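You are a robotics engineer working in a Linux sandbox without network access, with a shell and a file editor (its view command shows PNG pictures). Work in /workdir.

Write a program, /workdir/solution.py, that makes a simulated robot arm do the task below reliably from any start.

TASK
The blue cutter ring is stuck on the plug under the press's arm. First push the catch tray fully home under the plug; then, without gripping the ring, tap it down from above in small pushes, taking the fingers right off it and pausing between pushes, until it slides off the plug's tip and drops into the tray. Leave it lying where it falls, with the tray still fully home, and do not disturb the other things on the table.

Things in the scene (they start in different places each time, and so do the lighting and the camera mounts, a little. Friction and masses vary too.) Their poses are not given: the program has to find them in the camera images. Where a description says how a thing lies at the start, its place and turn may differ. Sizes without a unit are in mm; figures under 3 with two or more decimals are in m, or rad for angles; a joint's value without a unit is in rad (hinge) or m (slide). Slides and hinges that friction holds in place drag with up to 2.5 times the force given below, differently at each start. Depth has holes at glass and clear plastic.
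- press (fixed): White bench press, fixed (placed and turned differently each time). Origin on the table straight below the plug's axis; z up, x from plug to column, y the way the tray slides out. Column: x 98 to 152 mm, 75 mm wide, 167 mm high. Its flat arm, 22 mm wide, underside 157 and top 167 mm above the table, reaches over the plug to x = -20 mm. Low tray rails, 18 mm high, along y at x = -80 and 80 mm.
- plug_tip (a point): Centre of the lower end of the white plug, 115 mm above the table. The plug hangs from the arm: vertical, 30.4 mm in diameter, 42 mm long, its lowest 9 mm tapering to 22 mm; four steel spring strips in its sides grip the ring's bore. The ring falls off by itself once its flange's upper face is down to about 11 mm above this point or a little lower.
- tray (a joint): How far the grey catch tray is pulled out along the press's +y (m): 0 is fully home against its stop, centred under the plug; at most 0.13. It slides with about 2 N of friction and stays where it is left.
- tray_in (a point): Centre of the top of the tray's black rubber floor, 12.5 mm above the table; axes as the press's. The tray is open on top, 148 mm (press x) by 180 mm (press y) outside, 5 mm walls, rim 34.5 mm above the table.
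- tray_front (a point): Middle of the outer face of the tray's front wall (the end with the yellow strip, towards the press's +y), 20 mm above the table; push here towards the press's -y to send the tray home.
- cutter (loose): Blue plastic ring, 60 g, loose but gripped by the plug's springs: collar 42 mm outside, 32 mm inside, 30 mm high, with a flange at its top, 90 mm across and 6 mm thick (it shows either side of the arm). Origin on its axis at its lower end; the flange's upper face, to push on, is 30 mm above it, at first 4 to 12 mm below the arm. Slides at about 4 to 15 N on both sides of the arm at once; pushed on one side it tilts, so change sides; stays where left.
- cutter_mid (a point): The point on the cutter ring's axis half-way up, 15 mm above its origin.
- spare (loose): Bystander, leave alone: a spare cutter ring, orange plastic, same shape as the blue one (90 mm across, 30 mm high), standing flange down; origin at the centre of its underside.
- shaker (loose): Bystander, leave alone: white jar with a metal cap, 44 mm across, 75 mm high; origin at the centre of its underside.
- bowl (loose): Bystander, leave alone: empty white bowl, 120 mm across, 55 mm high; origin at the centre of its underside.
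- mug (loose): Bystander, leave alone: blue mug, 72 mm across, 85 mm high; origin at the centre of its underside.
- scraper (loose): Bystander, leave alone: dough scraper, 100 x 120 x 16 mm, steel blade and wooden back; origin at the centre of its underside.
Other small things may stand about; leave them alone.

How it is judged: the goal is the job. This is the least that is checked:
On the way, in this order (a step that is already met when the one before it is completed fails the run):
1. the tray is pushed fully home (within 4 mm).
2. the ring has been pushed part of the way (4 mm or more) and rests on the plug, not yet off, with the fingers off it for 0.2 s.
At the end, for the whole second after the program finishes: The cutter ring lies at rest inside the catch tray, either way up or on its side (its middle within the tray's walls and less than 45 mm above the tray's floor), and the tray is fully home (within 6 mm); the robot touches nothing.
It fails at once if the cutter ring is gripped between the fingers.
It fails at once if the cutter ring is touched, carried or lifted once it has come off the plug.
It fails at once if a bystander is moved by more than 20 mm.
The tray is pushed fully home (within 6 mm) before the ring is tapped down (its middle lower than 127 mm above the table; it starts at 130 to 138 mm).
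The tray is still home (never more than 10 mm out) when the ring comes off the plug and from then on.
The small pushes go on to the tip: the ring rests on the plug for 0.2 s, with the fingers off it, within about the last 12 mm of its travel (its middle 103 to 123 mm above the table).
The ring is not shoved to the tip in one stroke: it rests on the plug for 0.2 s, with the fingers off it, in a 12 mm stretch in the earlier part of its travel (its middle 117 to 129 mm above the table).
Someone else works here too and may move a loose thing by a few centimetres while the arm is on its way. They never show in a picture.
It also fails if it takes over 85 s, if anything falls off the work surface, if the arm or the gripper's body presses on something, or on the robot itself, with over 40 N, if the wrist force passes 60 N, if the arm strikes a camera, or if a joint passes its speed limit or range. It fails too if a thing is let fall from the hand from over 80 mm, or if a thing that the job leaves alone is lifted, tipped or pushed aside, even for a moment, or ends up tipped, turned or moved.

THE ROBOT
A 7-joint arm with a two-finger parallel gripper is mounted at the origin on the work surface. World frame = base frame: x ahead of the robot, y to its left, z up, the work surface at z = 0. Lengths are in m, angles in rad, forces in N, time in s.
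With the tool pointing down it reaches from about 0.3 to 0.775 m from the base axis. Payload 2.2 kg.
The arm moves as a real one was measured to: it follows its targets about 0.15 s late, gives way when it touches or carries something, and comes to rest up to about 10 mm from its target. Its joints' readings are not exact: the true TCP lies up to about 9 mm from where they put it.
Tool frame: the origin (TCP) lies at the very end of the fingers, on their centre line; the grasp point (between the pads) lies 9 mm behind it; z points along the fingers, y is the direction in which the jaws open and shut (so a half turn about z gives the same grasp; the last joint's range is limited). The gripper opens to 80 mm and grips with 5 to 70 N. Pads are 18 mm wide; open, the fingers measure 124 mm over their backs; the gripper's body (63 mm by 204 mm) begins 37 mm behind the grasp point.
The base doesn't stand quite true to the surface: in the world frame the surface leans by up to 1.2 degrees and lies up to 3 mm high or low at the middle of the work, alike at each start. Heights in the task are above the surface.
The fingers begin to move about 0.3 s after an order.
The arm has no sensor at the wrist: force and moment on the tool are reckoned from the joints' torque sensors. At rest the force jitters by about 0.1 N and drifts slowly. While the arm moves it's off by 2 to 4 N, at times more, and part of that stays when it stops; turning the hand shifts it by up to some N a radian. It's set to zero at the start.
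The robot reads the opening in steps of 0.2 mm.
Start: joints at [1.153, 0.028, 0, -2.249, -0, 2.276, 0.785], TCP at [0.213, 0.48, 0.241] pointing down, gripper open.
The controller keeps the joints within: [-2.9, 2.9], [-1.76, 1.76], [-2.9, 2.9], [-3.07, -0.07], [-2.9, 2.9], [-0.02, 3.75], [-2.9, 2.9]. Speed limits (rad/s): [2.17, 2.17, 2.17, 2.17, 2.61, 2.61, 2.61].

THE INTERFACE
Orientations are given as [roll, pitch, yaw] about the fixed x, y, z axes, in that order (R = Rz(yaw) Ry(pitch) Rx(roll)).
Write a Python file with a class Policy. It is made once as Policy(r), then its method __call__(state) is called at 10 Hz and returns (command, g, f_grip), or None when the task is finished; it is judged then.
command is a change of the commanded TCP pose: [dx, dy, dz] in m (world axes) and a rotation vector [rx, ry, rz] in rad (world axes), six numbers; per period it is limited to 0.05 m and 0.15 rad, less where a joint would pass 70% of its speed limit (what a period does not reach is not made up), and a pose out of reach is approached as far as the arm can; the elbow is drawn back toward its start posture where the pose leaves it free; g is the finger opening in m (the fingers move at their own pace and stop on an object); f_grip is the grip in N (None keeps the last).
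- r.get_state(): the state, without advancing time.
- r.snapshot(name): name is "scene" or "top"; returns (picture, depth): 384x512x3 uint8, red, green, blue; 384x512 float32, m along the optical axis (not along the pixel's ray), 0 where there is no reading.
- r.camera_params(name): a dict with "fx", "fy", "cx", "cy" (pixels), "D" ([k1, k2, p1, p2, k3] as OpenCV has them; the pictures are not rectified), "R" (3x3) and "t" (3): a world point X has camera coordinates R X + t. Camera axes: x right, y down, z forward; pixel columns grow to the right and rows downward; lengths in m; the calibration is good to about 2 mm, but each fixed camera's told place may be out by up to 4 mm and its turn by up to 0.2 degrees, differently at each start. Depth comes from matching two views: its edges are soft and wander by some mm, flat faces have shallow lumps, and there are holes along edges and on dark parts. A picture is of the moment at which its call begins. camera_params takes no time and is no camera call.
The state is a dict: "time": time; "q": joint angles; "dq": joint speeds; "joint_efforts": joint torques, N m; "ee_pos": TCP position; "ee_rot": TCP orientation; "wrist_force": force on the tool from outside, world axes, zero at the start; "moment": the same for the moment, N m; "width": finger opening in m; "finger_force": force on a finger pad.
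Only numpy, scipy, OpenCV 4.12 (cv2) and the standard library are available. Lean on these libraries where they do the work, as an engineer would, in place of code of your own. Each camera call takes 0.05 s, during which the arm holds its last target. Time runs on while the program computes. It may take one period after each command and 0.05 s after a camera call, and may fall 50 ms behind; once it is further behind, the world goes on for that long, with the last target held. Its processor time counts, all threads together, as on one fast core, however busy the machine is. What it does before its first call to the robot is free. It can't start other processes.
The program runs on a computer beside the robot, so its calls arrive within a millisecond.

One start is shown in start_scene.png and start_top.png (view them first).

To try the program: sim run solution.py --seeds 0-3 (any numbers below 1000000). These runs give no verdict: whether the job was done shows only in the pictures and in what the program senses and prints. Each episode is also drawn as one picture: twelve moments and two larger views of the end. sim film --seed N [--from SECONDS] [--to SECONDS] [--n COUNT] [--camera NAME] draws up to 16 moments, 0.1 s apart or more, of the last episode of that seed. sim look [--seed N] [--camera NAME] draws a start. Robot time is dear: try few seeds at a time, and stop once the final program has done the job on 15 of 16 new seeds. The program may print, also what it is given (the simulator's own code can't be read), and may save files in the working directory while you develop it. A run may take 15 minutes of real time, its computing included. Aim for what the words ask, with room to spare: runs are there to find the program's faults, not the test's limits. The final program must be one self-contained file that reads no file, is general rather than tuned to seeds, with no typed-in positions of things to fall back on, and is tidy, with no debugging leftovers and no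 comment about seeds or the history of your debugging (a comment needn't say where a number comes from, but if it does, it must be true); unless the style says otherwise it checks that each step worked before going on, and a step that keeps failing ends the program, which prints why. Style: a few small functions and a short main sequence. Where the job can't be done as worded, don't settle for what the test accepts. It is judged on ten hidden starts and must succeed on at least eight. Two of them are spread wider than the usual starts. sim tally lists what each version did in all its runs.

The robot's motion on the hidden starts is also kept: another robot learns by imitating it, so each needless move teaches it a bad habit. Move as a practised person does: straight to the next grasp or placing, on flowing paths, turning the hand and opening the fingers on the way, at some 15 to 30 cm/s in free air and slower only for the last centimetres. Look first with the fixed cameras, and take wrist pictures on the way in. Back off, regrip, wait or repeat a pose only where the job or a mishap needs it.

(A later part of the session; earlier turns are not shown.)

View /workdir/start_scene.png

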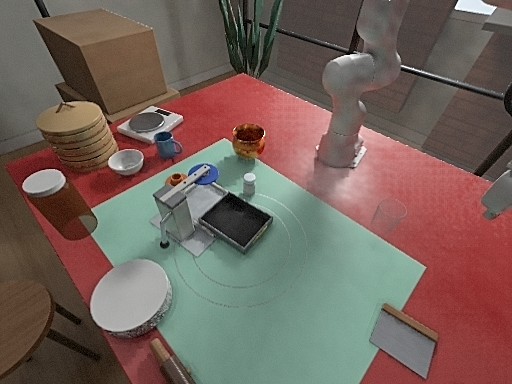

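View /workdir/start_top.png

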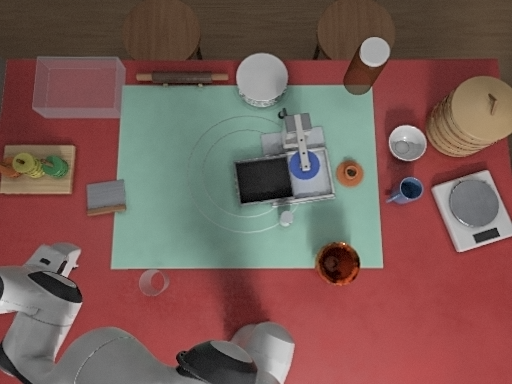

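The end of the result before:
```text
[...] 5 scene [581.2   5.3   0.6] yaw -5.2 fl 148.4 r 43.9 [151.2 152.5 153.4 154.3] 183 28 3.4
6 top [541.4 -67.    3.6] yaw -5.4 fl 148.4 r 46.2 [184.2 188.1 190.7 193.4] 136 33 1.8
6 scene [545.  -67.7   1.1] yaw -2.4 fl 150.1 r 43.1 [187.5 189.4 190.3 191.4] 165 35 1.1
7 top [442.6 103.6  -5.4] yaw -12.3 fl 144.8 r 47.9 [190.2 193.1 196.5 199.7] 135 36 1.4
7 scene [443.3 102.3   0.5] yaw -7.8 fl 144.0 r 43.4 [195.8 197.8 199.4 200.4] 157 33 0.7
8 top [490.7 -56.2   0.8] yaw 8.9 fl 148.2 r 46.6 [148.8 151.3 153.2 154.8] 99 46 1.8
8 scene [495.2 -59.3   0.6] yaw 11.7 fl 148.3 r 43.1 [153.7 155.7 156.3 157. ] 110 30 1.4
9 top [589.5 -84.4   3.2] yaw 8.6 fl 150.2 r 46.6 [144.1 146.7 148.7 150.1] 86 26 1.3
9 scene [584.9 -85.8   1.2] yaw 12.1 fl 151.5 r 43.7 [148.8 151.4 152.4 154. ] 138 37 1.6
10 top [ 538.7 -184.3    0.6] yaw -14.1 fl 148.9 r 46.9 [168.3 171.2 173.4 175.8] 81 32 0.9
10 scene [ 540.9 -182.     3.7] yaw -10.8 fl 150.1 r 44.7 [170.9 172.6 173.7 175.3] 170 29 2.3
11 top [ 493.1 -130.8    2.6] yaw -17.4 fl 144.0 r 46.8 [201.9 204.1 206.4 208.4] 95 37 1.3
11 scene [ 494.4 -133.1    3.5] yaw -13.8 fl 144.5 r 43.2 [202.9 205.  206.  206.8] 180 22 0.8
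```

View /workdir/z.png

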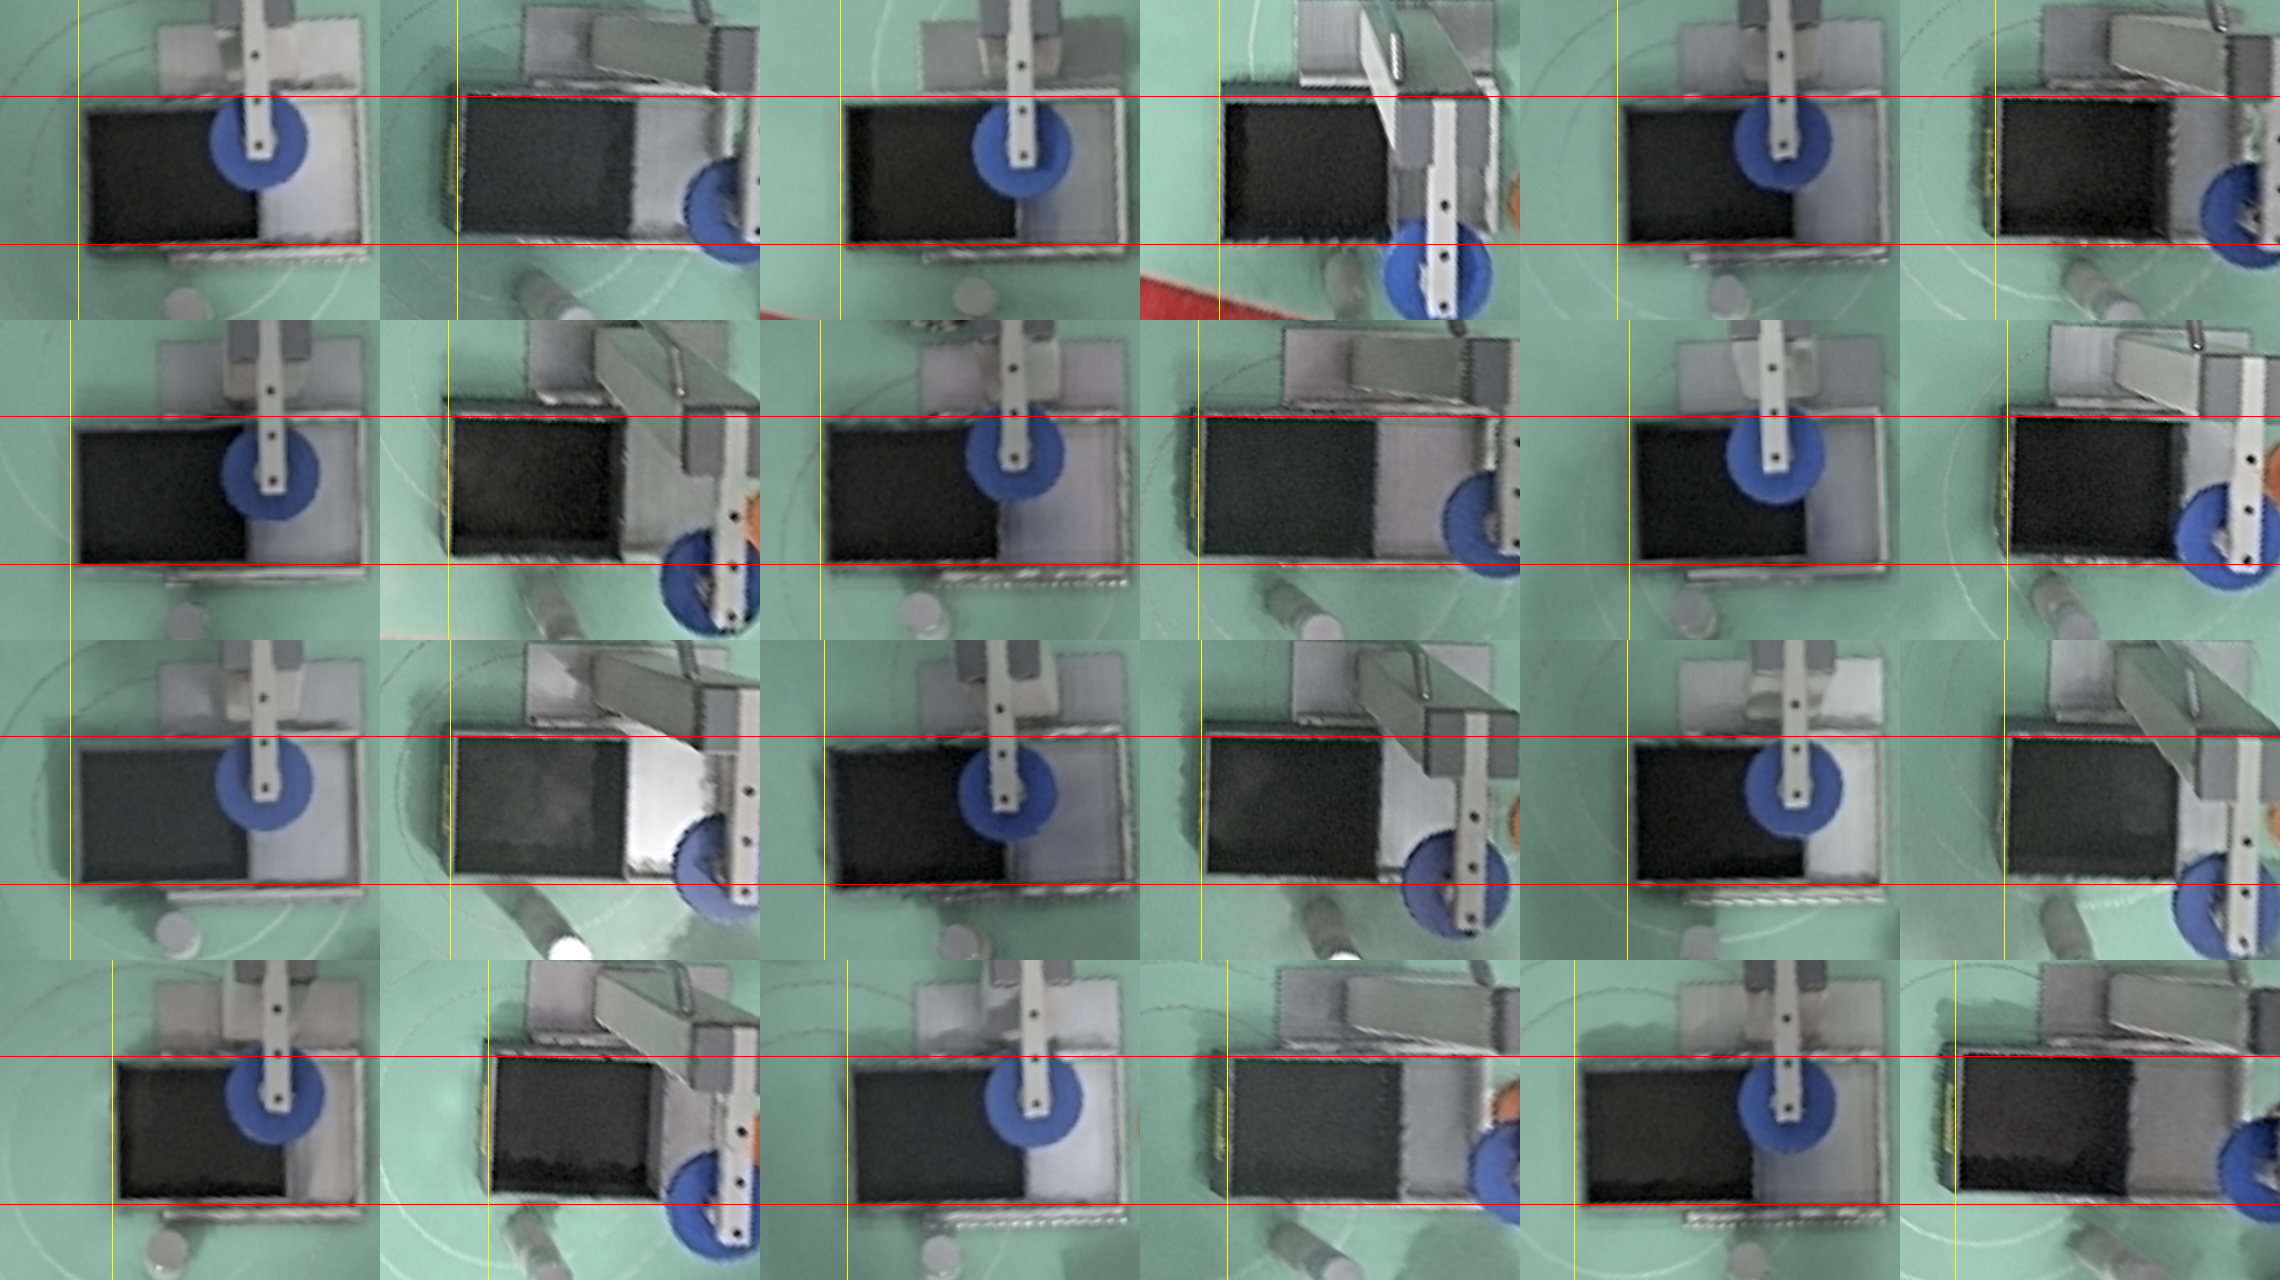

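```bash
cd /workdir; cat per.py > exp1.py; cat >> exp1.py <<'E'
import pickle
from scipy.spatial.transform import Rotation as Rot, Slerp
class Policy:
    def __init__(s,r):
        s.r=r; s.log=[]; s.pics=[]; s.g=.08; s.gen=s.main(); s.tag=''
    def __call__(s,st):
        s.st=st
        try: p,R=next(s.gen)
        except StopIteration:
            pickle.dump((s.log,s.pics,s.info),open('data/exp1.pkl','wb')); return None
        c=np.r_[p-s.p,(R*s.R.inv()).as_rotvec()]; s.p,s.R=p,R
        s.log.append((s.tag,st,p))
        return c,s.g,20
    def snap(s):
        s.pics.append((s.tag,s.r.get_state(),s.r.snapshot('scene'),s.r.snapshot('top')))
    def go(s,pts,R,T):
        pts=np.array([s.p]+list(pts)); sl=Slerp([0,1],Rot.concatenate([s.R,R])); n=int(T*10)
        for i in range(1,n+1):
            u=i/n; u=u*u*(3-2*u); q=pts
            while len(q)>1: q=q[:-1]*(1-u)+q[1:]*u
            yield q[0],sl(u)
    def wait(s,n):
        for _ in range(n): yield s.p,s.R
    def main(s):
        s.p=s.st['ee_pos']; s.R=Rot.from_euler('xyz',s.st['ee_rot'])
        res=[]
        for n in ('top','scene'):
            V=View(s.r.camera_params(n)); res.append(locate(V,*s.r.snapshot(n)))
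        o=(res[0][0]+res[1][0])/2; F=Rot.from_matrix([res[0][1],res[1][1]]).mean()
        fl=(res[0][2]+res[1][2])/2; fr=np.percentile(res[1][4],90)
        s.info=(o,F.as_matrix(),fl,fr,[x[:3] for x in res],s.r.camera_params('scene'),s.r.camera_params('top'))
        W=lambda *x:o+F.apply(x)
        Rp=F*Rot.from_euler('x',-.22)*Rot.from_euler('xyz',[np.pi,0,np.pi/2])
        Rt=F*Rot.from_euler('xyz',[np.pi,0,0])
        s.g=0; s.tag='app'
        yield from s.go([W(.02,fr+.06,.24),W(.02,fr+.04,.15),W(.02,fr+.035,.02)],Rp,2.5)
        yield from s.wait(6); s.snap()
        s.tag='push'; f0=s.st['wrist_force']; y=fr+.035
        while y>.07:
            y-=.006 if y>.115 else .002
            yield W(.02,y,.02),Rp
            if F.inv().apply(s.st['wrist_force']-f0)[1]>14: break
        yield from s.wait(4); s.snap()
        s.tag='up'; s.g=.06
        yield from s.go([W(.02,.16,.03),W(0,.2,.2),W(0,.1,.26),W(0,0,.24),W(0,0,.19)],Rt,3)
        yield from s.wait(6); s.snap()
        z=.19
        for k in range(7):
            s.tag='dn%d'%k
            zt=fl-.006*(k+1)
            while z>zt+1e-6:
                z=max(zt,z-.003); yield W(0,0,z),Rt
                if s.st['wrist_force'][2]>28: break
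            yield from s.wait(4)
            s.tag='up%d'%k; z+=.016
            yield from s.go([W(0,0,z)],Rt,.4)
            yield from s.wait(5); s.snap()
        yield from s.go([W(0,0,.22)],Rt,.8)
E
sim run exp1.py --seeds 0; ls pics
cat > lg.py <<'E'
import pickle,numpy as np,sys
np.set_printoptions(precision=1,suppress=True,linewidth=200,floatmode='fixed')
log,pics,info=pickle.load(open('data/exp1.pkl','rb'));o,F=info[:2];print(info[2:4])
for t,st,p in log: print(t,'%.2f'%st['time'],(p-o)@F*1e3,(st['ee_pos']-o)@F*1e3,st['wrist_force']@F,st['moment']@F*10,'%.1f'%(st['width']*1e3))
E
python3 lg.py
```

```text
seed 0: ran (30.07 s, 0.47 s of it while the program computed)
  peaks (forces smoothed over 0.04 s; joint_speed as a share of its limit): {'wrist_N': 15.48, 'joint_speed': 0.37}
seed 0 drawn, picture: /workdir/pics/film_13_0.png
1 run
film_13_0.png
(np.float64(0.14876886665380387), np.float64(0.18394977263943327))
app 0.00 [-452.5  431.4  247.7] [-459.1  434.1  247.8] [0.0 0.0 0.0] [-0.0 -0.0 -0.0] 80.5
app 0.67 [-433.5  423.9  247.3] [-459.1  434.0  247.8] [-0.2 -0.4 -0.0] [-0.9  0.1  0.3] 80.5
app 0.77 [-404.3  412.2  246.5] [-456.8  433.6  247.6] [-2.9  1.2  0.2] [ 2.0  3.8 -0.2] 80.5
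app 0.87 [-367.1  397.3  245.0] [-445.0  430.5  246.0] [-3.6  0.3 -0.3] [0.2 4.3 0.4] 80.5
app 0.97 [-324.7  380.1  242.7] [-418.4  423.2  243.2] [-2.8  1.7 -1.5] [ 2.4  2.9 -0.3] 74.3
app 1.07 [-279.3  361.5  239.3] [-380.1  410.7  240.5] [-1.3  0.1 -0.7] [-0.3  1.4  0.3] 64.8
app 1.17 [-233.4  342.5  234.6] [-335.9  393.7  238.7] [-1.9  1.3 -0.6] [ 2.0  2.9 -0.1] 54.7
app 1.27 [-189.0  323.8  228.3] [-290.6  372.8  237.7] [-0.9  0.8  0.1] [1.2 1.8 0.2] 44.9
app 1.37 [-147.5  306.1  220.4] [-247.3  348.3  236.6] [-1.2  1.1 -1.9] [ 1.8  1.0 -0.3] 34.9
app 1.47 [-110.4  289.8  210.8] [-205.9  324.9  234.1] [-1.4 -0.0 -0.2] [ 0.7  2.3 -0.0] 24.9
app 1.57 [-78.2 275.2 199.6] [-165.8  304.4  229.1] [-1.9 -0.1 -1.0] [0.6 3.0 0.1] 14.8
app 1.67 [-51.3 262.6 186.7] [-128.4  286.7  220.7] [-2.2  1.1 -0.7] [ 2.6  4.0 -0.3] 4.8
app 1.77 [-29.8 252.0 172.4] [-95.0 271.5 209.5] [-0.1 -0.1 -1.7] [0.9 0.0 0.0] 0.5
app 1.87 [-13.1 243.4 156.9] [-66.6 258.6 196.3] [-1.7  1.4 -2.4] [ 3.8  2.6 -0.6] 0.5
app 1.97 [ -0.9 236.6 140.6] [-43.3 247.4 181.7] [-0.5  1.2 -1.2] [ 3.9  0.9 -0.5] 0.5
app 2.07 [  7.6 231.3 123.7] [-25.0 237.7 166.4] [-1.6 -1.0 -2.8] [0.6 2.1 0.3] 0.5
app 2.17 [ 13.2 227.4 106.6] [-11.9 230.2 150.5] [-0.8  0.4 -1.3] [ 3.3  1.1 -0.4] 0.5
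app 2.27 [ 16.6 224.6  89.9] [ -2.9 225.4 133.9] [-2.5 -0.6 -1.0] [ 1.8  3.9 -0.1] 0.5
app 2.37 [ 18.5 222.5  74.0] [  3.1 222.4 116.6] [-1.1 -1.3 -2.6] [0.8 0.5 0.5] 0.5
app 2.47 [ 19.5 221.2  59.2] [  6.9 220.4  99.2] [-0.8  0.1 -1.5] [ 3.2  0.7 -0.2] 0.5
app 2.57 [ 19.8 220.2  46.2] [  9.1 219.0  82.5] [-0.0  0.7 -1.4] [ 4.4 -0.7 -0.5] 0.5
app 2.67 [ 20.0 219.6  35.3] [ 10.4 217.9  67.1] [-2.0  0.8 -2.1] [ 4.8  2.1 -0.8] 0.5
app 2.77 [ 20.0 219.2  27.0] [ 11.1 217.1  53.4] [-1.7  0.7 -2.3] [ 4.5  1.6 -0.7] 0.5
app 2.87 [ 20.0 219.0  21.8] [ 11.5 216.6  41.7] [-1.6 -1.1 -2.0] [1.9 1.5 0.2] 0.5
app 2.97 [ 20.0 218.9  20.0] [ 12.0 216.3  32.3] [-1.5  0.7 -2.2] [ 5.0  1.0 -0.7] 0.5
app 3.07 [ 20.0 218.9  20.0] [ 12.6 216.2  25.7] [ 1.0  0.6 -2.8] [ 5.0 -3.4 -0.1] 0.5
app 3.17 [ 20.0 218.9  20.0] [ 13.3 216.4  22.3] [-0.6 -0.6 -3.0] [ 3.0 -0.8  0.2] 0.5
app 3.27 [ 20.0 218.9  20.0] [ 14.1 216.7  21.8] [-1.5 -0.6 -0.7] [ 2.5  2.0 -0.0] 0.5
app 3.37 [ 20.0 218.9  20.0] [ 15.0 217.1  22.3] [-2.3 -1.6 -1.5] [1.2 2.7 0.3] 0.5
app 3.47 [ 20.0 218.9  20.0] [ 15.4 217.2  22.3] [-3.6 -0.4 -1.0] [ 3.0  5.2 -0.7] 0.5
app 3.57 [ 20.0 218.9  20.0] [ 15.4 217.1  22.1] [-3.7 -0.2 -1.4] [ 3.4  5.3 -0.9] 0.5
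push 3.67 [ 20.0 212.9  20.0] [ 15.4 217.1  21.9] [-3.3 -0.4 -2.1] [ 3.1  4.3 -0.6] 0.5
push 3.87 [ 20.0 206.9  20.0] [ 15.6 217.1  21.6] [-3.4 -0.4 -2.3] [ 3.0  4.2 -0.5] 0.5
push 3.97 [ 20.0 200.9  20.0] [ 16.6 215.2  21.6] [-3.2  0.6 -2.4] [ 4.6  3.8 -0.7] 0.5
push 4.07 [ 20.0 194.9  20.0] [ 18.6 209.9  21.0] [-2.5  1.2 -1.8] [ 5.8  2.8 -1.1] 0.5
push 4.17 [ 20.0 188.9  20.0] [ 20.3 203.1  19.3] [-2.5  1.3 -2.5] [ 6.5  2.6 -1.4] 0.5
push 4.27 [ 20.0 182.9  20.0] [ 21.5 196.8  17.3] [-0.7 -0.3 -3.1] [ 3.9 -0.6 -0.1] 0.5
push 4.37 [ 20.0 176.9  20.0] [ 22.4 191.2  15.4] [-2.6 -0.9 -3.6] [ 2.8  2.3 -0.1] 0.5
push 4.47 [ 20.0 170.9  20.0] [ 22.7 187.1  14.8] [-1.4  4.2 -0.6] [12.9  2.3 -1.2] 0.5
push 4.57 [ 20.0 164.9  20.0] [ 22.6 186.4  15.0] [-0.4  5.6 -2.9] [16.0 -0.8 -0.0] 0.5
push 4.67 [ 20.0 158.9  20.0] [ 22.6 182.5  14.9] [-2.6  6.4 -4.4] [17.8  2.3 -1.2] 0.5
push 4.77 [ 20.0 152.9  20.0] [ 22.6 176.3  14.9] [-2.0  5.4 -3.3] [15.7  2.0 -0.8] 0.5
push 4.87 [ 20.0 146.9  20.0] [ 22.7 169.5  14.9] [-2.6  4.3 -3.4] [13.9  2.9 -0.5] 0.5
push 4.97 [ 20.0 140.9  20.0] [ 22.6 163.1  14.8] [-2.9  4.7 -3.5] [14.8  3.5 -0.8] 0.5
push 5.07 [ 20.0 134.9  20.0] [ 22.5 157.1  14.8] [-1.1  5.2 -2.7] [15.3  0.7 -0.5] 0.5
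push 5.17 [ 20.0 128.9  20.0] [ 22.5 151.3  14.8] [-2.5  3.8 -1.3] [12.9  3.8 -0.2] 0.5
push 5.27 [ 20.0 122.9  20.0] [ 22.5 145.4  14.8] [-1.2  5.1 -2.4] [15.1  1.3 -0.5] 0.5
push 5.37 [ 20.0 116.9  20.0] [ 22.4 139.5  14.7] [-2.4  5.9 -1.7] [16.2  3.5 -1.2] 0.5
push 5.47 [ 20.0 110.9  20.0] [ 22.4 133.5  14.7] [-2.4  6.1 -2.5] [16.8  3.0 -1.3] 0.5
push 5.57 [ 20.0 108.9  20.0] [ 22.4 127.5  14.7] [-1.8  5.3 -3.3] [15.6  1.5 -0.7] 0.5
push 5.67 [ 20.0 106.9  20.0] [ 22.4 121.6  14.7] [ 0.5  5.2 -2.7] [15.6 -2.0 -0.3] 0.5
push 5.77 [ 20.0 104.9  20.0] [ 22.3 117.1  14.7] [-2.3  5.6 -3.3] [16.5  2.7 -1.2] 0.5
push 5.87 [ 20.0 102.9  20.0] [ 22.3 114.7  14.7] [-0.5  6.4 -3.5] [17.6 -0.7 -1.0] 0.5
push 5.97 [ 20.0 100.9  20.0] [ 22.3 113.4  14.7] [-0.3  4.6 -3.5] [14.6 -1.1  0.1] 0.5
push 6.07 [20.0 98.9 20.0] [ 22.3 111.9  14.7] [-0.9  6.6 -4.1] [17.9 -0.2 -1.0] 0.5
push 6.17 [20.0 96.9 20.0] [ 22.3 109.9  14.6] [-0.5  6.4 -3.9] [17.7 -0.8 -0.9] 0.5
push 6.27 [20.0 94.9 20.0] [ 22.2 107.7  14.6] [-0.9  5.1 -5.0] [16.0 -0.6 -0.4] 0.5
push 6.37 [20.0 92.9 20.0] [ 22.2 105.5  14.6] [-0.2  6.1 -3.4] [17.1 -1.0 -0.7] 0.5
push 6.47 [20.0 90.9 20.0] [ 22.2 103.5  14.6] [-1.7  5.5 -2.9] [15.9  1.8 -0.8] 0.5
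push 6.57 [20.0 88.9 20.0] [ 22.2 101.5  14.6] [-1.8  5.2 -3.8] [15.8  1.6 -0.6] 0.5
push 6.67 [20.0 86.9 20.0] [22.2 99.5 14.6] [-1.7  6.7 -3.3] [18.0  1.5 -1.3] 0.5
push 6.77 [20.0 84.9 20.0] [22.2 97.5 14.6] [-2.2  5.4 -4.5] [16.2  1.9 -0.9] 0.5
push 6.87 [20.0 82.9 20.0] [22.1 95.5 14.5] [-3.1  6.8 -4.4] [18.5  3.4 -1.7] 0.5
push 6.97 [20.0 80.9 20.0] [22.1 94.5 14.6] [-1.8  5.9 -3.0] [16.5  1.3 -0.3] 0.5
push 7.07 [20.0 78.9 20.0] [22.2 94.3 14.6] [-2.6  8.0 -4.0] [21.7  3.1 -0.8] 0.5
push 7.17 [20.0 76.9 20.0] [22.1 94.3 14.6] [-2.3  9.8 -3.2] [24.9  3.0 -0.9] 0.5
push 7.27 [20.0 74.9 20.0] [22.1 94.1 14.5] [-1.8 11.8 -4.1] [29.1  1.6 -1.1] 0.5
push 7.37 [20.0 72.9 20.0] [22.2 94.0 14.6] [-1.6 12.1 -4.4] [30.1  1.4 -0.6] 0.5
push 7.47 [20.0 70.9 20.0] [22.2 93.9 14.6] [-0.5 12.9 -5.1] [32.3 -0.6 -0.1] 0.5
push 7.57 [20.0 70.9 20.0] [22.2 93.8 14.6] [-0.6 15.4 -4.4] [36.8 -0.2 -0.6] 0.5
push 7.67 [20.0 70.9 20.0] [22.1 93.8 14.6] [-0.2 17.0 -5.0] [40.0 -0.8 -0.7] 0.5
push 7.77 [20.0 70.9 20.0] [22.2 93.8 14.6] [-0.0 17.3 -5.3] [40.5 -1.4 -0.9] 0.5
push 7.87 [20.0 70.9 20.0] [22.2 93.8 14.6] [ 0.1 17.2 -5.0] [40.3 -1.4 -0.8] 0.5
up 7.97 [20.0 72.4 20.2] [22.1 93.8 14.6] [-0.0 16.9 -5.1] [39.9 -1.2 -0.8] 0.5
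up 8.17 [20.0 76.5 20.9] [22.1 93.8 14.6] [ 0.2 17.0 -4.9] [39.7 -1.6 -0.8] 0.5
up 8.27 [19.9 83.0 22.6] [22.1 93.9 14.6] [ 0.4 15.6 -5.1] [37.1 -1.9 -0.6] 0.5
up 8.37 [19.6 91.3 25.9] [22.1 94.1 14.7] [ 1.3 12.6 -5.8] [31.6 -3.8  0.1] 0.5
up 8.47 [ 19.1 100.9  31.4] [21.5 94.6 15.0] [-3.3  6.4 -3.2] [17.2  5.9 -1.8] 6.7
up 8.57 [ 18.3 111.1  39.6] [21.5 95.5 16.6] [-2.3  1.3 -2.5] [ 6.1  3.4 -0.7] 16.3
up 8.67 [ 17.1 121.0  50.8] [23.1 97.7 21.4] [-2.4 -0.7 -3.6] [ 3.2  2.9 -0.6] 26.1
up 8.77 [ 15.7 130.1  64.8] [ 24.1 104.8  29.6] [-0.5 -1.6 -2.9] [ 1.0 -0.0  0.4] 36.1
up 8.87 [ 14.1 137.5  81.4] [ 23.5 116.3  40.3] [-0.9  0.2 -3.3] [ 3.6  0.4 -0.1] 46.1
up 8.97 [ 12.3 142.5  99.9] [ 22.3 127.8  53.2] [ 0.2 -0.5 -2.5] [ 2.0 -1.4  0.4] 55.9
up 9.07 [ 10.4 144.6 119.6] [ 21.1 137.1  68.6] [ 0.5 -1.7 -1.1] [-0.4 -1.2  1.0] 59.5
up 9.17 [  8.5 143.5 139.6] [ 20.2 143.4  86.3] [ 0.5  0.3 -2.2] [ 2.9 -1.6  0.1] 60.0
up 9.27 [  6.7 139.1 159.0] [ 19.2 146.8 105.9] [-0.2  1.5 -0.8] [ 4.7  0.0 -0.3] 60.0
up 9.37 [  5.1 131.4 176.8] [ 18.6 147.0 126.8] [ 0.4  0.7 -3.1] [ 3.2 -2.2 -0.2] 60.0
up 9.47 [  3.7 121.0 192.5] [ 18.5 143.9 147.6] [ 3.7  0.4 -3.3] [ 2.4 -7.8 -0.3] 60.0
up 9.57 [  2.6 108.2 205.4] [ 17.7 137.3 166.7] [ 1.2  0.5 -1.3] [ 2.5 -2.8 -0.2] 60.0
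up 9.67 [  1.7  93.8 215.3] [ 16.1 127.5 183.4] [ 2.1 -1.5 -0.2] [-0.7 -4.2  0.2] 60.0
up 9.77 [  1.1  78.7 222.1] [ 14.4 115.4 197.7] [ 0.7 -0.8 -0.2] [ 0.1 -2.0  0.2] 60.0
up 9.87 [  0.7  63.6 225.8] [ 12.9 101.1 209.0] [ 2.5 -0.6 -2.4] [-0.0 -5.7 -0.5] 60.0
up 9.97 [  0.4  49.2 226.7] [ 11.8  85.0 216.9] [ 3.0 -2.1 -1.1] [-2.2 -6.2 -0.3] 60.0
up 10.07 [  0.2  36.3 225.3] [ 10.2  68.5 221.7] [ 5.0 -1.7 -1.5] [-1.7 -9.5 -1.2] 60.0
up 10.17 [  0.1  25.2 222.1] [  7.9  52.8 223.7] [ 5.0 -1.4 -3.0] [ -1.6 -10.1  -1.4] 60.0
up 10.27 [  0.0  16.3 217.5] [  5.1  38.6 223.5] [ 5.1 -3.5 -1.6] [ -5.1 -10.0  -1.4] 60.0
up 10.37 [  0.0   9.7 212.2] [  3.2  26.8 221.3] [ 3.8 -2.1 -0.5] [-2.4 -7.5 -1.2] 60.0
up 10.47 [  0.0   5.1 206.7] [  2.4  17.3 217.0] [ 5.7 -1.6 -1.0] [ -1.8 -10.7  -2.0] 60.0
up 10.57 [  0.0   2.2 201.4] [  1.6   9.9 211.5] [ 6.3 -3.4 -0.6] [ -4.6 -11.6  -2.3] 60.0
up 10.67 [  0.0   0.8 196.8] [  0.7   4.4 206.2] [ 6.1 -3.0 -0.2] [ -3.9 -11.2  -2.4] 60.0
up 10.77 [  0.0   0.2 193.1] [ -0.3   0.7 201.8] [ 4.6 -3.3 -1.2] [-5.0 -8.7 -1.9] 60.0
up 10.87 [  0.0   0.0 190.8] [ -1.3  -1.4 197.9] [ 4.3 -3.9 -0.2] [-5.7 -8.0 -1.9] 60.0
up 10.97 [ -0.0  -0.0 190.0] [ -2.3  -2.1 194.9] [ 6.6 -3.4 -1.6] [ -5.5 -11.9  -3.0] 60.0
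up 11.07 [ -0.0  -0.0 190.0] [ -3.1  -1.9 192.7] [ 4.6 -4.4 -1.1] [-7.3 -8.5 -2.3] 60.0
up 11.17 [ -0.0  -0.0 190.0] [ -3.3  -1.7 191.6] [ 4.5 -5.0 -2.2] [-8.6 -8.3 -2.4] 60.0
up 11.27 [ -0.0  -0.0 190.0] [ -3.2  -1.6 191.2] [ 3.7 -5.1 -1.7] [-8.8 -6.8 -1.9] 60.0
up 11.37 [ -0.0  -0.0 190.0] [ -3.1  -1.5 191.2] [ 3.5 -5.2 -1.8] [-8.9 -6.5 -1.9] 60.0
up 11.47 [ -0.0  -0.0 190.0] [ -3.1  -1.4 191.1] [ 3.9 -4.8 -2.2] [-8.5 -7.1 -2.2] 60.0
up 11.57 [ -0.0  -0.0 190.0] [ -3.0  -1.3 191.0] [ 4.4 -4.1 -2.0] [-7.4 -7.7 -2.2] 60.0
dn0 11.67 [  0.0   0.0 187.0] [ -3.1  -1.2 190.9] [ 4.3 -4.3 -1.5] [-7.3 -7.8 -2.2] 60.0
dn0 11.87 [ -0.0  -0.0 184.0] [ -3.0  -1.1 190.8] [ 5.2 -4.2 -1.8] [-7.2 -9.4 -2.6] 60.0
dn0 11.97 [ -0.0  -0.0 181.0] [ -3.2  -1.1 190.2] [ 6.1 -3.8 -1.7] [ -6.9 -10.8  -3.0] 60.0
dn0 12.07 [  0.0   0.0 178.0] [ -3.8  -1.0 188.1] [ 6.2 -4.3 -1.5] [ -7.5 -10.8  -3.1] 60.0
dn0 12.17 [  0.0   0.0 175.0] [ -4.1  -1.1 184.8] [ 5.0 -4.3 -1.9] [-7.6 -9.2 -2.6] 60.0
dn0 12.27 [ -0.0  -0.0 172.0] [ -4.1  -1.2 181.2] [ 2.9 -3.5 -1.3] [-5.7 -5.3 -1.5] 60.0
dn0 12.37 [ -0.0  -0.0 169.0] [ -4.0  -1.1 178.0] [ 4.4 -3.8  1.2] [-5.4 -8.0 -2.2] 60.0
dn0 12.47 [  0.0   0.0 166.0] [ -3.8  -1.2 175.0] [ 6.0 -3.7 -0.8] [ -6.2 -10.7  -3.0] 60.0
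dn0 12.57 [ -0.0   0.0 163.0] [ -3.8  -1.2 172.1] [ 5.9 -3.3 -0.4] [ -5.3 -10.6  -2.9] 60.0
dn0 12.67 [ -0.0  -0.0 160.0] [ -3.8  -1.2 169.2] [ 5.7 -3.9 -1.5] [ -6.7 -10.3  -2.9] 60.0
dn0 12.77 [  0.0   0.0 157.0] [ -3.8  -1.2 166.2] [ 5.9 -2.0 -0.6] [ -2.9 -10.5  -2.7] 60.0
dn0 12.87 [  0.0   0.0 154.0] [ -3.8  -1.2 163.3] [ 5.8 -4.9 -0.1] [ -7.7 -10.5  -3.0] 60.0
dn0 12.97 [ -0.0  -0.0 151.0] [ -3.8  -1.2 160.2] [ 6.1 -5.2  0.2] [ -8.2 -11.1  -3.1] 60.0
dn0 13.07 [  0.0   0.0 148.0] [ -3.8  -1.2 157.3] [ 6.5 -3.4  0.5] [ -5.0 -11.6  -3.1] 60.0
dn0 13.17 [  0.0   0.0 145.0] [ -3.8  -1.2 154.3] [ 4.1 -4.3 -0.2] [-6.9 -7.6 -2.1] 60.0
dn0 13.27 [ -0.0  -0.0 142.8] [ -3.8  -1.1 151.3] [ 5.1 -6.0 -1.7] [-10.5  -9.1  -2.7] 60.0
dn0 13.37 [ -0.0  -0.0 142.8] [ -3.5  -1.0 149.0] [ 3.7 -5.1  1.9] [-8.1 -6.6 -2.1] 60.0
dn0 13.47 [ -0.0  -0.0 142.8] [ -3.5  -1.0 147.3] [ 2.4 -4.3  1.1] [-7.1 -4.3 -1.5] 60.0
dn0 13.57 [ -0.0  -0.0 142.8] [ -3.5  -0.9 146.2] [ 3.4 -4.1  1.2] [-6.6 -6.1 -1.9] 60.0
dn0 13.67 [ -0.0  -0.0 142.8] [ -3.4  -1.0 146.0] [ 4.4 -4.6  1.2] [-7.7 -7.6 -2.4] 60.0
up0 13.77 [ -0.0  -0.0 145.3] [ -3.5  -1.0 145.9] [ 4.8 -4.6  0.7] [-8.0 -8.5 -2.8] 60.0
up0 13.87 [  0.0   0.0 150.8] [ -3.4  -0.9 146.0] [ 4.4 -4.4  1.4] [-7.3 -7.6 -2.4] 60.0
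up0 13.97 [ -0.0  -0.0 156.3] [ -3.4  -0.9 145.9] [ 3.6 -4.5  1.5] [-7.3 -6.4 -2.2] 60.0
up0 14.07 [  0.0  -0.0 158.8] [ -3.0  -0.7 146.3] [ 4.0 -4.1 -0.9] [-6.8 -7.5 -2.2] 60.0
up0 14.17 [  0.0  -0.0 158.8] [ -1.0   0.0 148.5] [ 5.5 -4.5  0.1] [-7.2 -9.9 -2.9] 60.0
up0 14.27 [  0.0  -0.0 158.8] [  1.0   0.6 151.9] [ 4.5 -4.2 -1.1] [-7.3 -7.9 -2.4] 60.0
up0 14.37 [  0.0  -0.0 158.8] [  1.7   0.9 154.3] [ 5.4 -4.1 -1.0] [-7.2 -9.4 -2.9] 60.0
up0 14.47 [  0.0  -0.0 158.8] [  1.9   0.8 154.8] [ 5.9 -5.3 -1.1] [ -9.0 -10.2  -3.3] 60.0
up0 14.57 [  0.0  -0.0 158.8] [  1.9   0.9 154.7] [ 5.4 -5.6 -1.0] [-9.6 -9.2 -3.0] 60.0
dn1 14.67 [ -0.0   0.0 155.8] [  1.9   0.9 154.7] [ 5.9 -5.0 -1.3] [ -8.6 -10.1  -3.1] 60.0
dn1 14.87 [ -0.0  -0.0 152.8] [  1.8   1.0 154.7] [ 5.8 -5.1 -1.6] [-9.2 -9.9 -3.2] 60.0
dn1 14.97 [  0.0   0.0 149.8] [  1.7   1.0 154.6] [ 5.6 -4.9 -1.2] [-8.6 -9.7 -3.1] 60.0
dn1 15.07 [ -0.0  -0.0 146.8] [  0.5   0.8 153.6] [ 5.3 -5.3 -0.4] [-8.9 -9.2 -2.9] 60.0
dn1 15.17 [ -0.0  -0.0 143.8] [ -1.3   0.5 152.0] [ 4.1 -5.7 -0.5] [-9.5 -7.3 -2.4] 60.0
dn1 15.27 [  0.0   0.0 140.8] [ -2.8   0.3 150.1] [ 5.2 -4.7 -0.5] [-7.9 -9.3 -2.8] 60.0
dn1 15.37 [  0.0   0.0 137.8] [ -3.8   0.1 147.5] [ 5.3 -4.8 -1.8] [-8.7 -9.5 -2.9] 60.0
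dn1 15.47 [ -0.0   0.0 136.8] [ -4.1   0.0 144.7] [ 3.7 -4.4  0.4] [-7.8 -6.4 -2.1] 60.0
dn1 15.57 [ -0.0   0.0 136.8] [ -4.0  -0.0 142.6] [ 5.8 -5.3  0.6] [ -9.3 -10.0  -3.2] 60.0
dn1 15.67 [ -0.0   0.0 136.8] [ -4.0   0.0 140.8] [ 6.6 -3.4 -0.2] [ -6.4 -11.4  -3.5] 60.0
dn1 15.77 [ -0.0   0.0 136.8] [ -4.0   0.0 139.9] [ 6.3 -2.9  0.6] [ -5.2 -10.8  -3.3] 60.0
dn1 15.87 [ -0.0   0.0 136.8] [ -4.0   0.0 139.8] [ 5.5 -2.9  0.5] [-5.4 -9.5 -3.0] 60.0
up1 15.97 [ -0.0  -0.0 139.3] [ -4.0   0.0 139.8] [ 5.5 -2.6  0.6] [-4.9 -9.4 -2.9] 60.0
up1 16.07 [ -0.0  -0.0 144.8] [ -4.0   0.0 139.8] [ 5.4 -2.7  0.5] [-4.9 -9.3 -2.8] 60.0
up1 16.17 [ -0.0  -0.0 150.3] [ -3.9   0.1 139.8] [ 5.2 -2.7  0.6] [-5.0 -9.0 -2.8] 60.0
up1 16.27 [ -0.0  -0.0 152.8] [ -3.4   0.3 140.3] [ 5.1 -3.2 -0.2] [-4.8 -9.3 -2.8] 60.0
up1 16.37 [ -0.0  -0.0 152.8] [ -1.2   1.0 142.5] [ 3.6 -4.9 -1.1] [-8.4 -6.3 -2.0] 60.0
up1 16.47 [ -0.0  -0.0 152.8] [  0.8   1.5 146.0] [ 7.1 -4.0 -1.1] [ -6.9 -12.4  -3.7] 60.0
up1 16.57 [ -0.0  -0.0 152.8] [  1.6   1.7 148.3] [ 5.9 -3.2 -1.3] [ -5.9 -10.1  -3.1] 60.0
up1 16.67 [ -0.0  -0.0 152.8] [  1.7   1.7 148.8] [ 4.8 -3.3 -1.9] [-6.2 -8.1 -2.6] 60.0
up1 16.77 [ -0.0  -0.0 152.8] [  1.7   1.6 148.8] [ 4.7 -3.3 -1.9] [-6.1 -8.0 -2.5] 60.0
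dn2 16.87 [  0.0   0.0 149.8] [  1.7   1.7 148.7] [ 5.2 -3.4 -1.6] [-6.2 -8.8 -2.8] 60.0
dn2 17.07 [ -0.0  -0.0 146.8] [  1.7   1.7 148.8] [ 5.6 -3.9 -1.3] [-6.8 -9.6 -3.0] 60.0
dn2 17.17 [ -0.0  -0.0 143.8] [  1.6   1.6 148.6] [ 5.4 -4.1 -1.5] [-7.3 -9.3 -2.9] 60.0
dn2 17.27 [  0.0   0.0 140.8] [  0.4   1.4 147.6] [ 6.2 -5.1 -2.2] [ -9.5 -10.5  -3.4] 60.0
dn2 17.37 [  0.0   0.0 137.8] [ -1.4   1.1 146.1] [ 6.5 -5.5 -1.0] [ -9.5 -11.5  -3.6] 60.0
dn2 17.47 [ -0.0  -0.0 134.8] [ -2.9   0.8 144.1] [ 5.4 -7.3 -1.4] [-12.7  -9.5  -3.1] 60.0
dn2 17.57 [ -0.0  -0.0 131.8] [ -3.9   0.7 141.6] [ 5.0 -4.5 -3.3] [-9.0 -8.7 -2.7] 60.0
dn2 17.67 [  0.0   0.0 130.8] [ -4.2   0.6 138.7] [ 3.7 -5.5 -0.0] [-9.9 -6.4 -2.3] 60.0
dn2 17.77 [  0.0   0.0 130.8] [ -4.2   0.5 136.5] [ 3.2 -3.4  0.7] [-6.0 -5.7 -1.9] 60.0
dn2 17.87 [  0.0   0.0 130.8] [ -4.2   0.6 134.7] [ 4.0 -3.7  0.4] [-6.5 -6.9 -2.3] 60.0
dn2 17.97 [  0.0   0.0 130.8] [ -4.2   0.6 133.9] [ 5.5 -3.9  1.1] [-6.5 -9.6 -3.1] 60.0
dn2 18.07 [  0.0   0.0 130.8] [ -4.1   0.6 133.8] [ 5.5 -3.7  1.3] [-6.1 -9.7 -3.0] 60.0
up2 18.17 [  0.0   0.0 133.3] [ -4.1   0.6 133.8] [ 5.7 -3.6  1.2] [ -6.2 -10.0  -3.0] 60.0
up2 18.27 [  0.0   0.0 138.8] [ -4.1   0.6 133.8] [ 5.5 -3.9  1.0] [-6.6 -9.7 -3.1] 60.0
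up2 18.37 [  0.0   0.0 144.3] [ -4.1   0.6 133.8] [ 5.5 -4.4  1.1] [-7.4 -9.6 -3.1] 60.0
up2 18.47 [ -0.0  -0.0 146.8] [ -3.5   0.8 134.3] [ 6.5 -4.2  0.3] [ -6.5 -11.8  -3.5] 60.0
up2 18.57 [ -0.0  -0.0 146.8] [ -1.3   1.4 136.5] [ 5.9 -3.6 -0.9] [ -6.2 -10.3  -3.1] 60.0
up2 18.67 [ -0.0  -0.0 146.8] [  0.7   1.9 139.9] [ 4.4 -3.5 -2.2] [-6.8 -7.5 -2.3] 60.0
up2 18.77 [ -0.0  -0.0 146.8] [  1.5   2.0 142.3] [ 4.9 -3.7 -1.8] [-6.9 -8.5 -2.8] 60.0
up2 18.87 [ -0.0  -0.0 146.8] [  1.7   2.0 142.7] [ 5.3 -4.3 -1.9] [-7.8 -9.0 -3.0] 60.0
up2 18.97 [ -0.0  -0.0 146.8] [  1.7   2.0 142.8] [ 6.0 -4.4 -1.6] [ -8.1 -10.5  -3.4] 60.0
dn3 19.07 [ -0.0  -0.0 143.8] [  1.7   2.0 142.8] [ 6.2 -4.7 -1.6] [ -8.7 -10.6  -3.4] 60.0
dn3 19.27 [  0.0   0.0 140.8] [  1.7   2.0 142.7] [ 6.0 -4.1 -1.7] [ -7.5 -10.2  -3.2] 60.0
dn3 19.37 [  0.0   0.0 137.8] [  1.5   2.0 142.6] [ 5.3 -5.1 -2.4] [-9.6 -9.0 -3.0] 60.0
dn3 19.47 [ -0.0  -0.0 134.8] [  0.3   1.7 141.7] [ 6.3 -3.5 -0.7] [ -5.9 -11.0  -3.3] 60.0
dn3 19.57 [ -0.0  -0.0 131.8] [ -1.5   1.4 140.1] [ 6.8 -2.6 -0.0] [ -4.0 -12.0  -3.5] 60.0
dn3 19.67 [  0.0   0.0 128.8] [ -2.9   1.1 138.2] [ 5.0 -3.1  0.9] [-4.6 -9.1 -2.7] 60.0
dn3 19.77 [ -0.0  -0.0 125.8] [ -4.0   0.9 135.6] [ 5.4 -3.9 -0.4] [-6.4 -9.5 -2.9] 60.0
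dn3 19.87 [ -0.0  -0.0 124.8] [ -4.4   0.8 132.7] [ 4.6 -4.2  0.1] [-7.4 -7.9 -2.5] 60.0
dn3 19.97 [ -0.0  -0.0 124.8] [ -4.3   0.8 130.4] [ 4.3 -3.8  1.6] [-6.2 -7.6 -2.3] 60.0
dn3 20.07 [ -0.0  -0.0 124.8] [ -4.3   0.8 128.2] [ 5.6 -2.4  0.1] [-3.7 -9.9 -2.8] 60.0
dn3 20.17 [ -0.0  -0.0 124.8] [ -4.4   0.8 126.4] [ 5.4 -3.5 -0.3] [-5.6 -9.8 -2.8] 60.0
dn3 20.27 [ -0.0  -0.0 124.8] [ -4.2   0.8 126.0] [ 5.3 -4.1 -1.1] [-7.2 -9.5 -2.8] 60.0
up3 20.37 [ -0.0  -0.0 127.3] [ -4.1   0.8 126.0] [ 5.3 -4.9 -0.6] [-8.4 -9.6 -2.9] 60.0
up3 20.47 [  0.0   0.0 132.8] [ -4.1   0.9 126.1] [ 5.9 -4.7 -0.9] [ -8.1 -10.5  -3.1] 60.0
up3 20.57 [  0.0   0.0 138.3] [ -4.1   0.9 126.1] [ 5.9 -4.6 -1.1] [ -7.9 -10.6  -3.1] 60.0
up3 20.67 [  0.0   0.0 140.8] [ -2.9   1.2 127.0] [ 5.8 -3.7 -2.1] [ -6.8 -10.3  -3.2] 60.0
up3 20.77 [  0.0   0.0 140.8] [ -0.4   1.7 130.0] [ 4.7 -3.5 -0.6] [-5.9 -8.3 -2.5] 60.0
up3 20.87 [  0.0   0.0 140.8] [  1.4   2.1 133.9] [ 5.1 -4.9 -0.8] [-8.5 -8.9 -3.0] 60.0
up3 20.97 [  0.0   0.0 140.8] [  2.4   2.3 136.5] [ 5.1 -3.8 -0.9] [-6.7 -8.8 -2.8] 60.0
up3 21.07 [  0.0   0.0 140.8] [  2.5   2.3 136.9] [ 4.7 -4.0 -1.1] [-7.0 -8.2 -2.8] 60.0
up3 21.17 [  0.0   0.0 140.8] [  2.5   2.3 136.9] [ 4.8 -4.0 -0.4] [-6.8 -8.4 -2.7] 60.0
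dn4 21.27 [  0.0   0.0 137.8] [  2.5   2.3 136.9] [ 4.9 -4.1 -0.3] [-6.8 -8.4 -2.8] 60.0
dn4 21.47 [ -0.0  -0.0 134.8] [  2.5   2.3 136.9] [ 4.4 -3.5 -0.4] [-5.8 -7.8 -2.5] 60.0
dn4 21.57 [ -0.0  -0.0 131.8] [  2.1   2.2 136.6] [ 5.3 -3.7 -1.7] [-7.0 -9.0 -2.9] 60.0
dn4 21.67 [  0.0   0.0 128.8] [  0.7   1.9 135.4] [ 5.8 -3.3 -2.6] [-6.7 -9.8 -3.2] 60.0
dn4 21.77 [ -0.0  -0.0 125.8] [ -1.1   1.5 134.0] [ 6.2 -2.4 -0.3] [ -4.2 -10.8  -3.2] 60.0
dn4 21.87 [ -0.0  -0.0 122.8] [ -2.5   1.3 132.1] [ 5.3 -4.7  0.8] [-7.4 -9.5 -3.0] 60.0
dn4 21.97 [  0.0   0.0 119.8] [ -3.6   1.0 129.5] [ 3.5 -3.3 -1.3] [-5.9 -6.3 -1.9] 60.0
dn4 22.07 [  0.0   0.0 118.8] [ -4.5   0.8 126.4] [ 5.9 -4.2  0.4] [ -6.6 -10.5  -3.2] 60.0
dn4 22.17 [  0.0   0.0 118.8] [ -4.8   0.8 123.3] [ 5.7 -4.8 -0.6] [ -8.1 -10.1  -2.9] 60.0
dn4 22.27 [  0.0   0.0 118.8] [ -4.4   0.8 121.7] [ 4.0 -3.7 -0.5] [-6.5 -7.2 -2.3] 60.0
dn4 22.37 [  0.0   0.0 118.8] [ -4.4   0.9 121.7] [ 4.3 -3.4  0.2] [-6.1 -7.8 -2.5] 60.0
dn4 22.47 [  0.0   0.0 118.8] [ -4.4   0.8 121.7] [ 4.3 -3.5  0.0] [-6.0 -7.9 -2.4] 60.0
up4 22.57 [  0.0  -0.0 121.3] [ -4.3   0.8 121.7] [ 4.5 -3.5  0.1] [-6.1 -8.0 -2.4] 60.0
up4 22.67 [  0.0  -0.0 126.8] [ -4.3   0.8 121.7] [ 4.3 -3.6  0.1] [-6.3 -8.0 -2.5] 60.0
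up4 22.77 [  0.0  -0.0 132.3] [ -4.3   0.9 121.8] [ 4.3 -3.4 -0.0] [-6.0 -7.9 -2.4] 60.0
up4 22.87 [ -0.0  -0.0 134.8] [ -3.5   1.0 122.3] [ 4.0 -2.7 -0.9] [-4.7 -7.3 -2.2] 60.0
up4 22.97 [ -0.0  -0.0 134.8] [ -1.1   1.7 124.6] [ 6.4 -6.5 -0.5] [-10.8 -11.2  -3.6] 60.0
up4 23.07 [ -0.0  -0.0 134.8] [  0.8   2.0 127.9] [ 6.1 -5.2 -0.8] [ -9.0 -10.6  -3.3] 60.0
up4 23.17 [ -0.0  -0.0 134.8] [  1.7   2.2 130.2] [ 5.2 -3.4 -2.6] [-7.0 -8.7 -2.9] 60.0
up4 23.27 [ -0.0  -0.0 134.8] [  1.8   2.2 130.6] [ 3.3 -3.3 -2.0] [-6.3 -5.4 -2.0] 60.0
up4 23.37 [ -0.0  -0.0 134.8] [  1.9   2.2 130.7] [ 3.7 -3.2 -1.5] [-6.0 -6.3 -2.2] 60.0
dn5 23.47 [ -0.0  -0.0 131.8] [  1.9   2.2 130.7] [ 3.8 -3.2 -1.4] [-5.7 -6.4 -2.2] 60.0
dn5 23.67 [  0.0   0.0 128.8] [  1.9   2.2 130.7] [ 4.2 -3.8 -1.4] [-6.7 -7.3 -2.4] 60.0
dn5 23.77 [ -0.0  -0.0 125.8] [  1.7   2.1 130.5] [ 4.5 -3.9 -1.5] [-7.1 -7.6 -2.4] 60.0
dn5 23.87 [ -0.0  -0.0 122.8] [  0.5   1.9 129.6] [ 4.9 -4.7 -1.4] [-8.5 -8.6 -2.9] 60.0
dn5 23.97 [  0.0   0.0 119.8] [ -1.3   1.5 128.1] [ 3.8 -3.9 -2.9] [-7.9 -6.7 -2.3] 60.0
dn5 24.07 [  0.0   0.0 116.8] [ -2.7   1.2 126.2] [ 7.0 -4.5 -2.5] [ -8.7 -12.3  -3.9] 60.0
dn5 24.17 [ -0.0  -0.0 113.8] [ -3.8   1.0 123.5] [ 6.2 -4.3 -0.0] [ -7.0 -11.1  -3.2] 60.0
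dn5 24.27 [ -0.0  -0.0 112.8] [ -4.0   0.9 121.6] [ 5.3 -4.3  4.5] [-7.8 -9.9 -3.8] 60.0
dn5 24.37 [ -0.0  -0.0 112.8] [ -3.9   0.9 121.5] [ 6.2 -4.9  5.8] [ -8.8 -11.4  -4.1] 60.0
dn5 24.47 [ -0.0  -0.0 112.8] [ -3.6   0.9 121.5] [ 4.5 -5.3  6.5] [-9.5 -8.7 -3.5] 60.0
dn5 24.57 [ -0.0  -0.0 112.8] [ -3.6   0.9 121.5] [ 4.0 -4.7  6.5] [-8.4 -7.8 -3.3] 60.0
dn5 24.67 [ -0.0  -0.0 112.8] [ -3.6   0.9 121.5] [ 3.9 -4.7  6.5] [-8.4 -7.6 -3.3] 60.0
up5 24.77 [ -0.0  -0.0 115.3] [ -3.6   0.9 121.5] [ 3.8 -4.7  6.6] [-8.4 -7.3 -3.2] 60.0
up5 24.87 [ -0.0  -0.0 120.8] [ -3.6   0.9 121.5] [ 3.8 -4.7  6.5] [-8.5 -7.3 -3.1] 60.0
up5 24.97 [  0.0   0.0 126.3] [ -3.6   1.0 121.5] [ 3.9 -4.8  6.5] [-8.7 -7.5 -3.2] 60.0
up5 25.07 [  0.0   0.0 128.8] [ -3.4   1.0 121.7] [ 5.3 -4.8  1.4] [-8.3 -9.6 -3.1] 60.0
up5 25.17 [  0.0   0.0 128.8] [ -2.9   1.2 122.0] [ 5.4 -4.2 -0.9] [-7.2 -9.7 -3.1] 60.0
up5 25.27 [  0.0   0.0 128.8] [ -1.5   1.5 123.1] [ 5.4 -5.1 -1.3] [-9.1 -9.4 -3.0] 60.0
up5 25.37 [  0.0   0.0 128.8] [ -0.5   1.7 124.0] [ 5.3 -3.8 -0.9] [-6.6 -9.4 -2.8] 60.0
up5 25.47 [  0.0   0.0 128.8] [ -0.4   1.7 124.1] [ 5.8 -3.9 -0.8] [ -6.7 -10.1  -3.2] 60.0
up5 25.57 [  0.0   0.0 128.8] [ -0.4   1.7 124.1] [ 5.7 -4.2 -0.6] [-7.0 -9.9 -3.0] 60.0
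dn6 25.67 [ -0.0  -0.0 125.8] [ -0.4   1.7 124.1] [ 5.8 -4.0 -0.4] [ -6.7 -10.2  -3.2] 60.0
dn6 25.87 [ -0.0  -0.0 122.8] [ -0.4   1.7 124.1] [ 5.6 -4.1 -0.0] [-6.6 -9.8 -3.0] 60.0
dn6 25.97 [  0.0   0.0 119.8] [ -0.4   1.7 124.1] [ 5.8 -4.4  0.3] [ -7.0 -10.4  -3.2] 60.0
dn6 26.07 [  0.0   0.0 116.8] [ -0.7   1.6 123.9] [ 5.9 -3.8  1.0] [ -5.8 -10.3  -3.1] 60.0
dn6 26.17 [ -0.0  -0.0 113.8] [ -1.9   1.3 122.8] [ 5.7 -4.8 -1.1] [ -8.5 -10.1  -3.1] 60.0
dn6 26.27 [  0.0   0.0 110.8] [ -2.8   1.0 121.5] [ 4.5 -5.1  2.6] [-9.8 -8.1 -2.9] 60.0
dn6 26.37 [  0.0   0.0 107.8] [ -2.8   1.0 121.5] [ 3.5 -5.1  4.5] [-10.0  -6.7  -3.0] 60.0
dn6 26.47 [  0.0   0.0 106.8] [ -2.8   1.0 121.5] [ 2.6 -5.4  7.9] [-11.1  -5.1  -3.1] 60.0
dn6 26.57 [  0.0   0.0 106.8] [ -2.7   1.1 121.4] [ 1.7 -5.5 10.8] [-11.4  -3.9  -3.1] 60.0
dn6 26.67 [  0.0   0.0 106.8] [ -2.6   1.0 121.3] [ 0.9 -5.8 11.5] [-12.2  -2.6  -3.1] 60.0
dn6 26.77 [  0.0   0.0 106.8] [ -2.5   1.1 121.3] [ 1.1 -5.9 11.6] [-12.4  -2.7  -3.3] 60.0
dn6 26.87 [  0.0   0.0 106.8] [ -2.5   1.1 121.3] [ 1.1 -6.1 11.5] [-12.6  -3.0  -3.3] 60.0
up6 26.97 [ -0.0  -0.0 109.3] [ -2.5   1.1 121.3] [ 1.1 -6.0 11.4] [-12.7  -3.1  -3.3] 60.0
up6 27.07 [ -0.0  -0.0 114.8] [ -2.5   1.1 121.3] [ 1.2 -6.1 11.4] [-12.7  -3.0  -3.3] 60.0
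up6 27.17 [ -0.0  -0.0 120.3] [ -2.5   1.1 121.3] [ 1.2 -6.0 11.2] [-12.5  -2.9  -3.2] 60.0
up6 27.27 [ -0.0  -0.0 122.8] [ -2.3   1.1 121.4] [ 2.8 -5.9  6.8] [-12.0  -5.4  -3.3] 60.0
up6 27.37 [ -0.0  -0.0 122.8] [ -2.2   1.1 121.5] [ 4.5 -5.8  1.4] [-11.3  -8.0  -3.2] 60.0
up6 27.47 [ -0.0  -0.0 122.8] [ -2.1   1.1 121.6] [ 5.2 -5.4 -0.1] [-10.1  -9.1  -3.2] 60.0
up6 27.57 [ -0.0  -0.0 122.8] [ -2.2   1.1 121.6] [ 5.2 -5.4 -0.0] [-10.0  -9.2  -3.3] 60.0
up6 27.67 [ -0.0  -0.0 122.8] [ -2.1   1.2 121.6] [ 5.1 -5.4 -0.1] [-10.0  -9.1  -3.2] 60.0
up6 27.77 [ -0.0  -0.0 122.8] [ -2.2   1.1 121.6] [ 5.2 -5.4 -0.1] [-10.2  -9.0  -3.2] 60.0
up6 27.87 [ -0.0  -0.0 126.9] [ -2.1   1.2 121.6] [ 5.1 -5.5 -0.1] [-10.1  -9.0  -3.2] 60.0
up6 28.07 [  0.0   0.0 138.0] [ -2.1   1.2 121.6] [ 5.4 -5.3 -0.8] [-9.8 -9.4 -3.1] 60.0
up6 28.17 [ -0.0  -0.0 153.5] [ -1.6   1.3 122.0] [ 4.6 -4.3 -2.8] [-8.3 -7.9 -2.7] 60.0
up6 28.27 [ -0.0  -0.0 171.4] [  1.3   2.0 126.0] [ 4.5 -4.9 -1.4] [-8.4 -7.8 -2.7] 60.0
up6 28.37 [ -0.0  -0.0 189.2] [  4.9   2.8 136.9] [ 5.4 -4.1 -1.0] [-6.7 -9.2 -3.0] 60.0
up6 28.47 [ -0.0  -0.0 204.8] [  7.0   3.4 154.5] [ 6.0 -4.0 -1.3] [-7.1 -9.9 -3.3] 60.0
up6 28.57 [ -0.0  -0.0 215.8] [  7.3   3.5 175.4] [ 6.5 -4.3 -1.8] [ -8.2 -10.4  -3.6] 60.0
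up6 28.67 [ -0.0  -0.0 220.0] [  6.2   3.3 194.9] [ 4.8 -3.5 -1.0] [-6.6 -7.7 -2.8] 60.0
```

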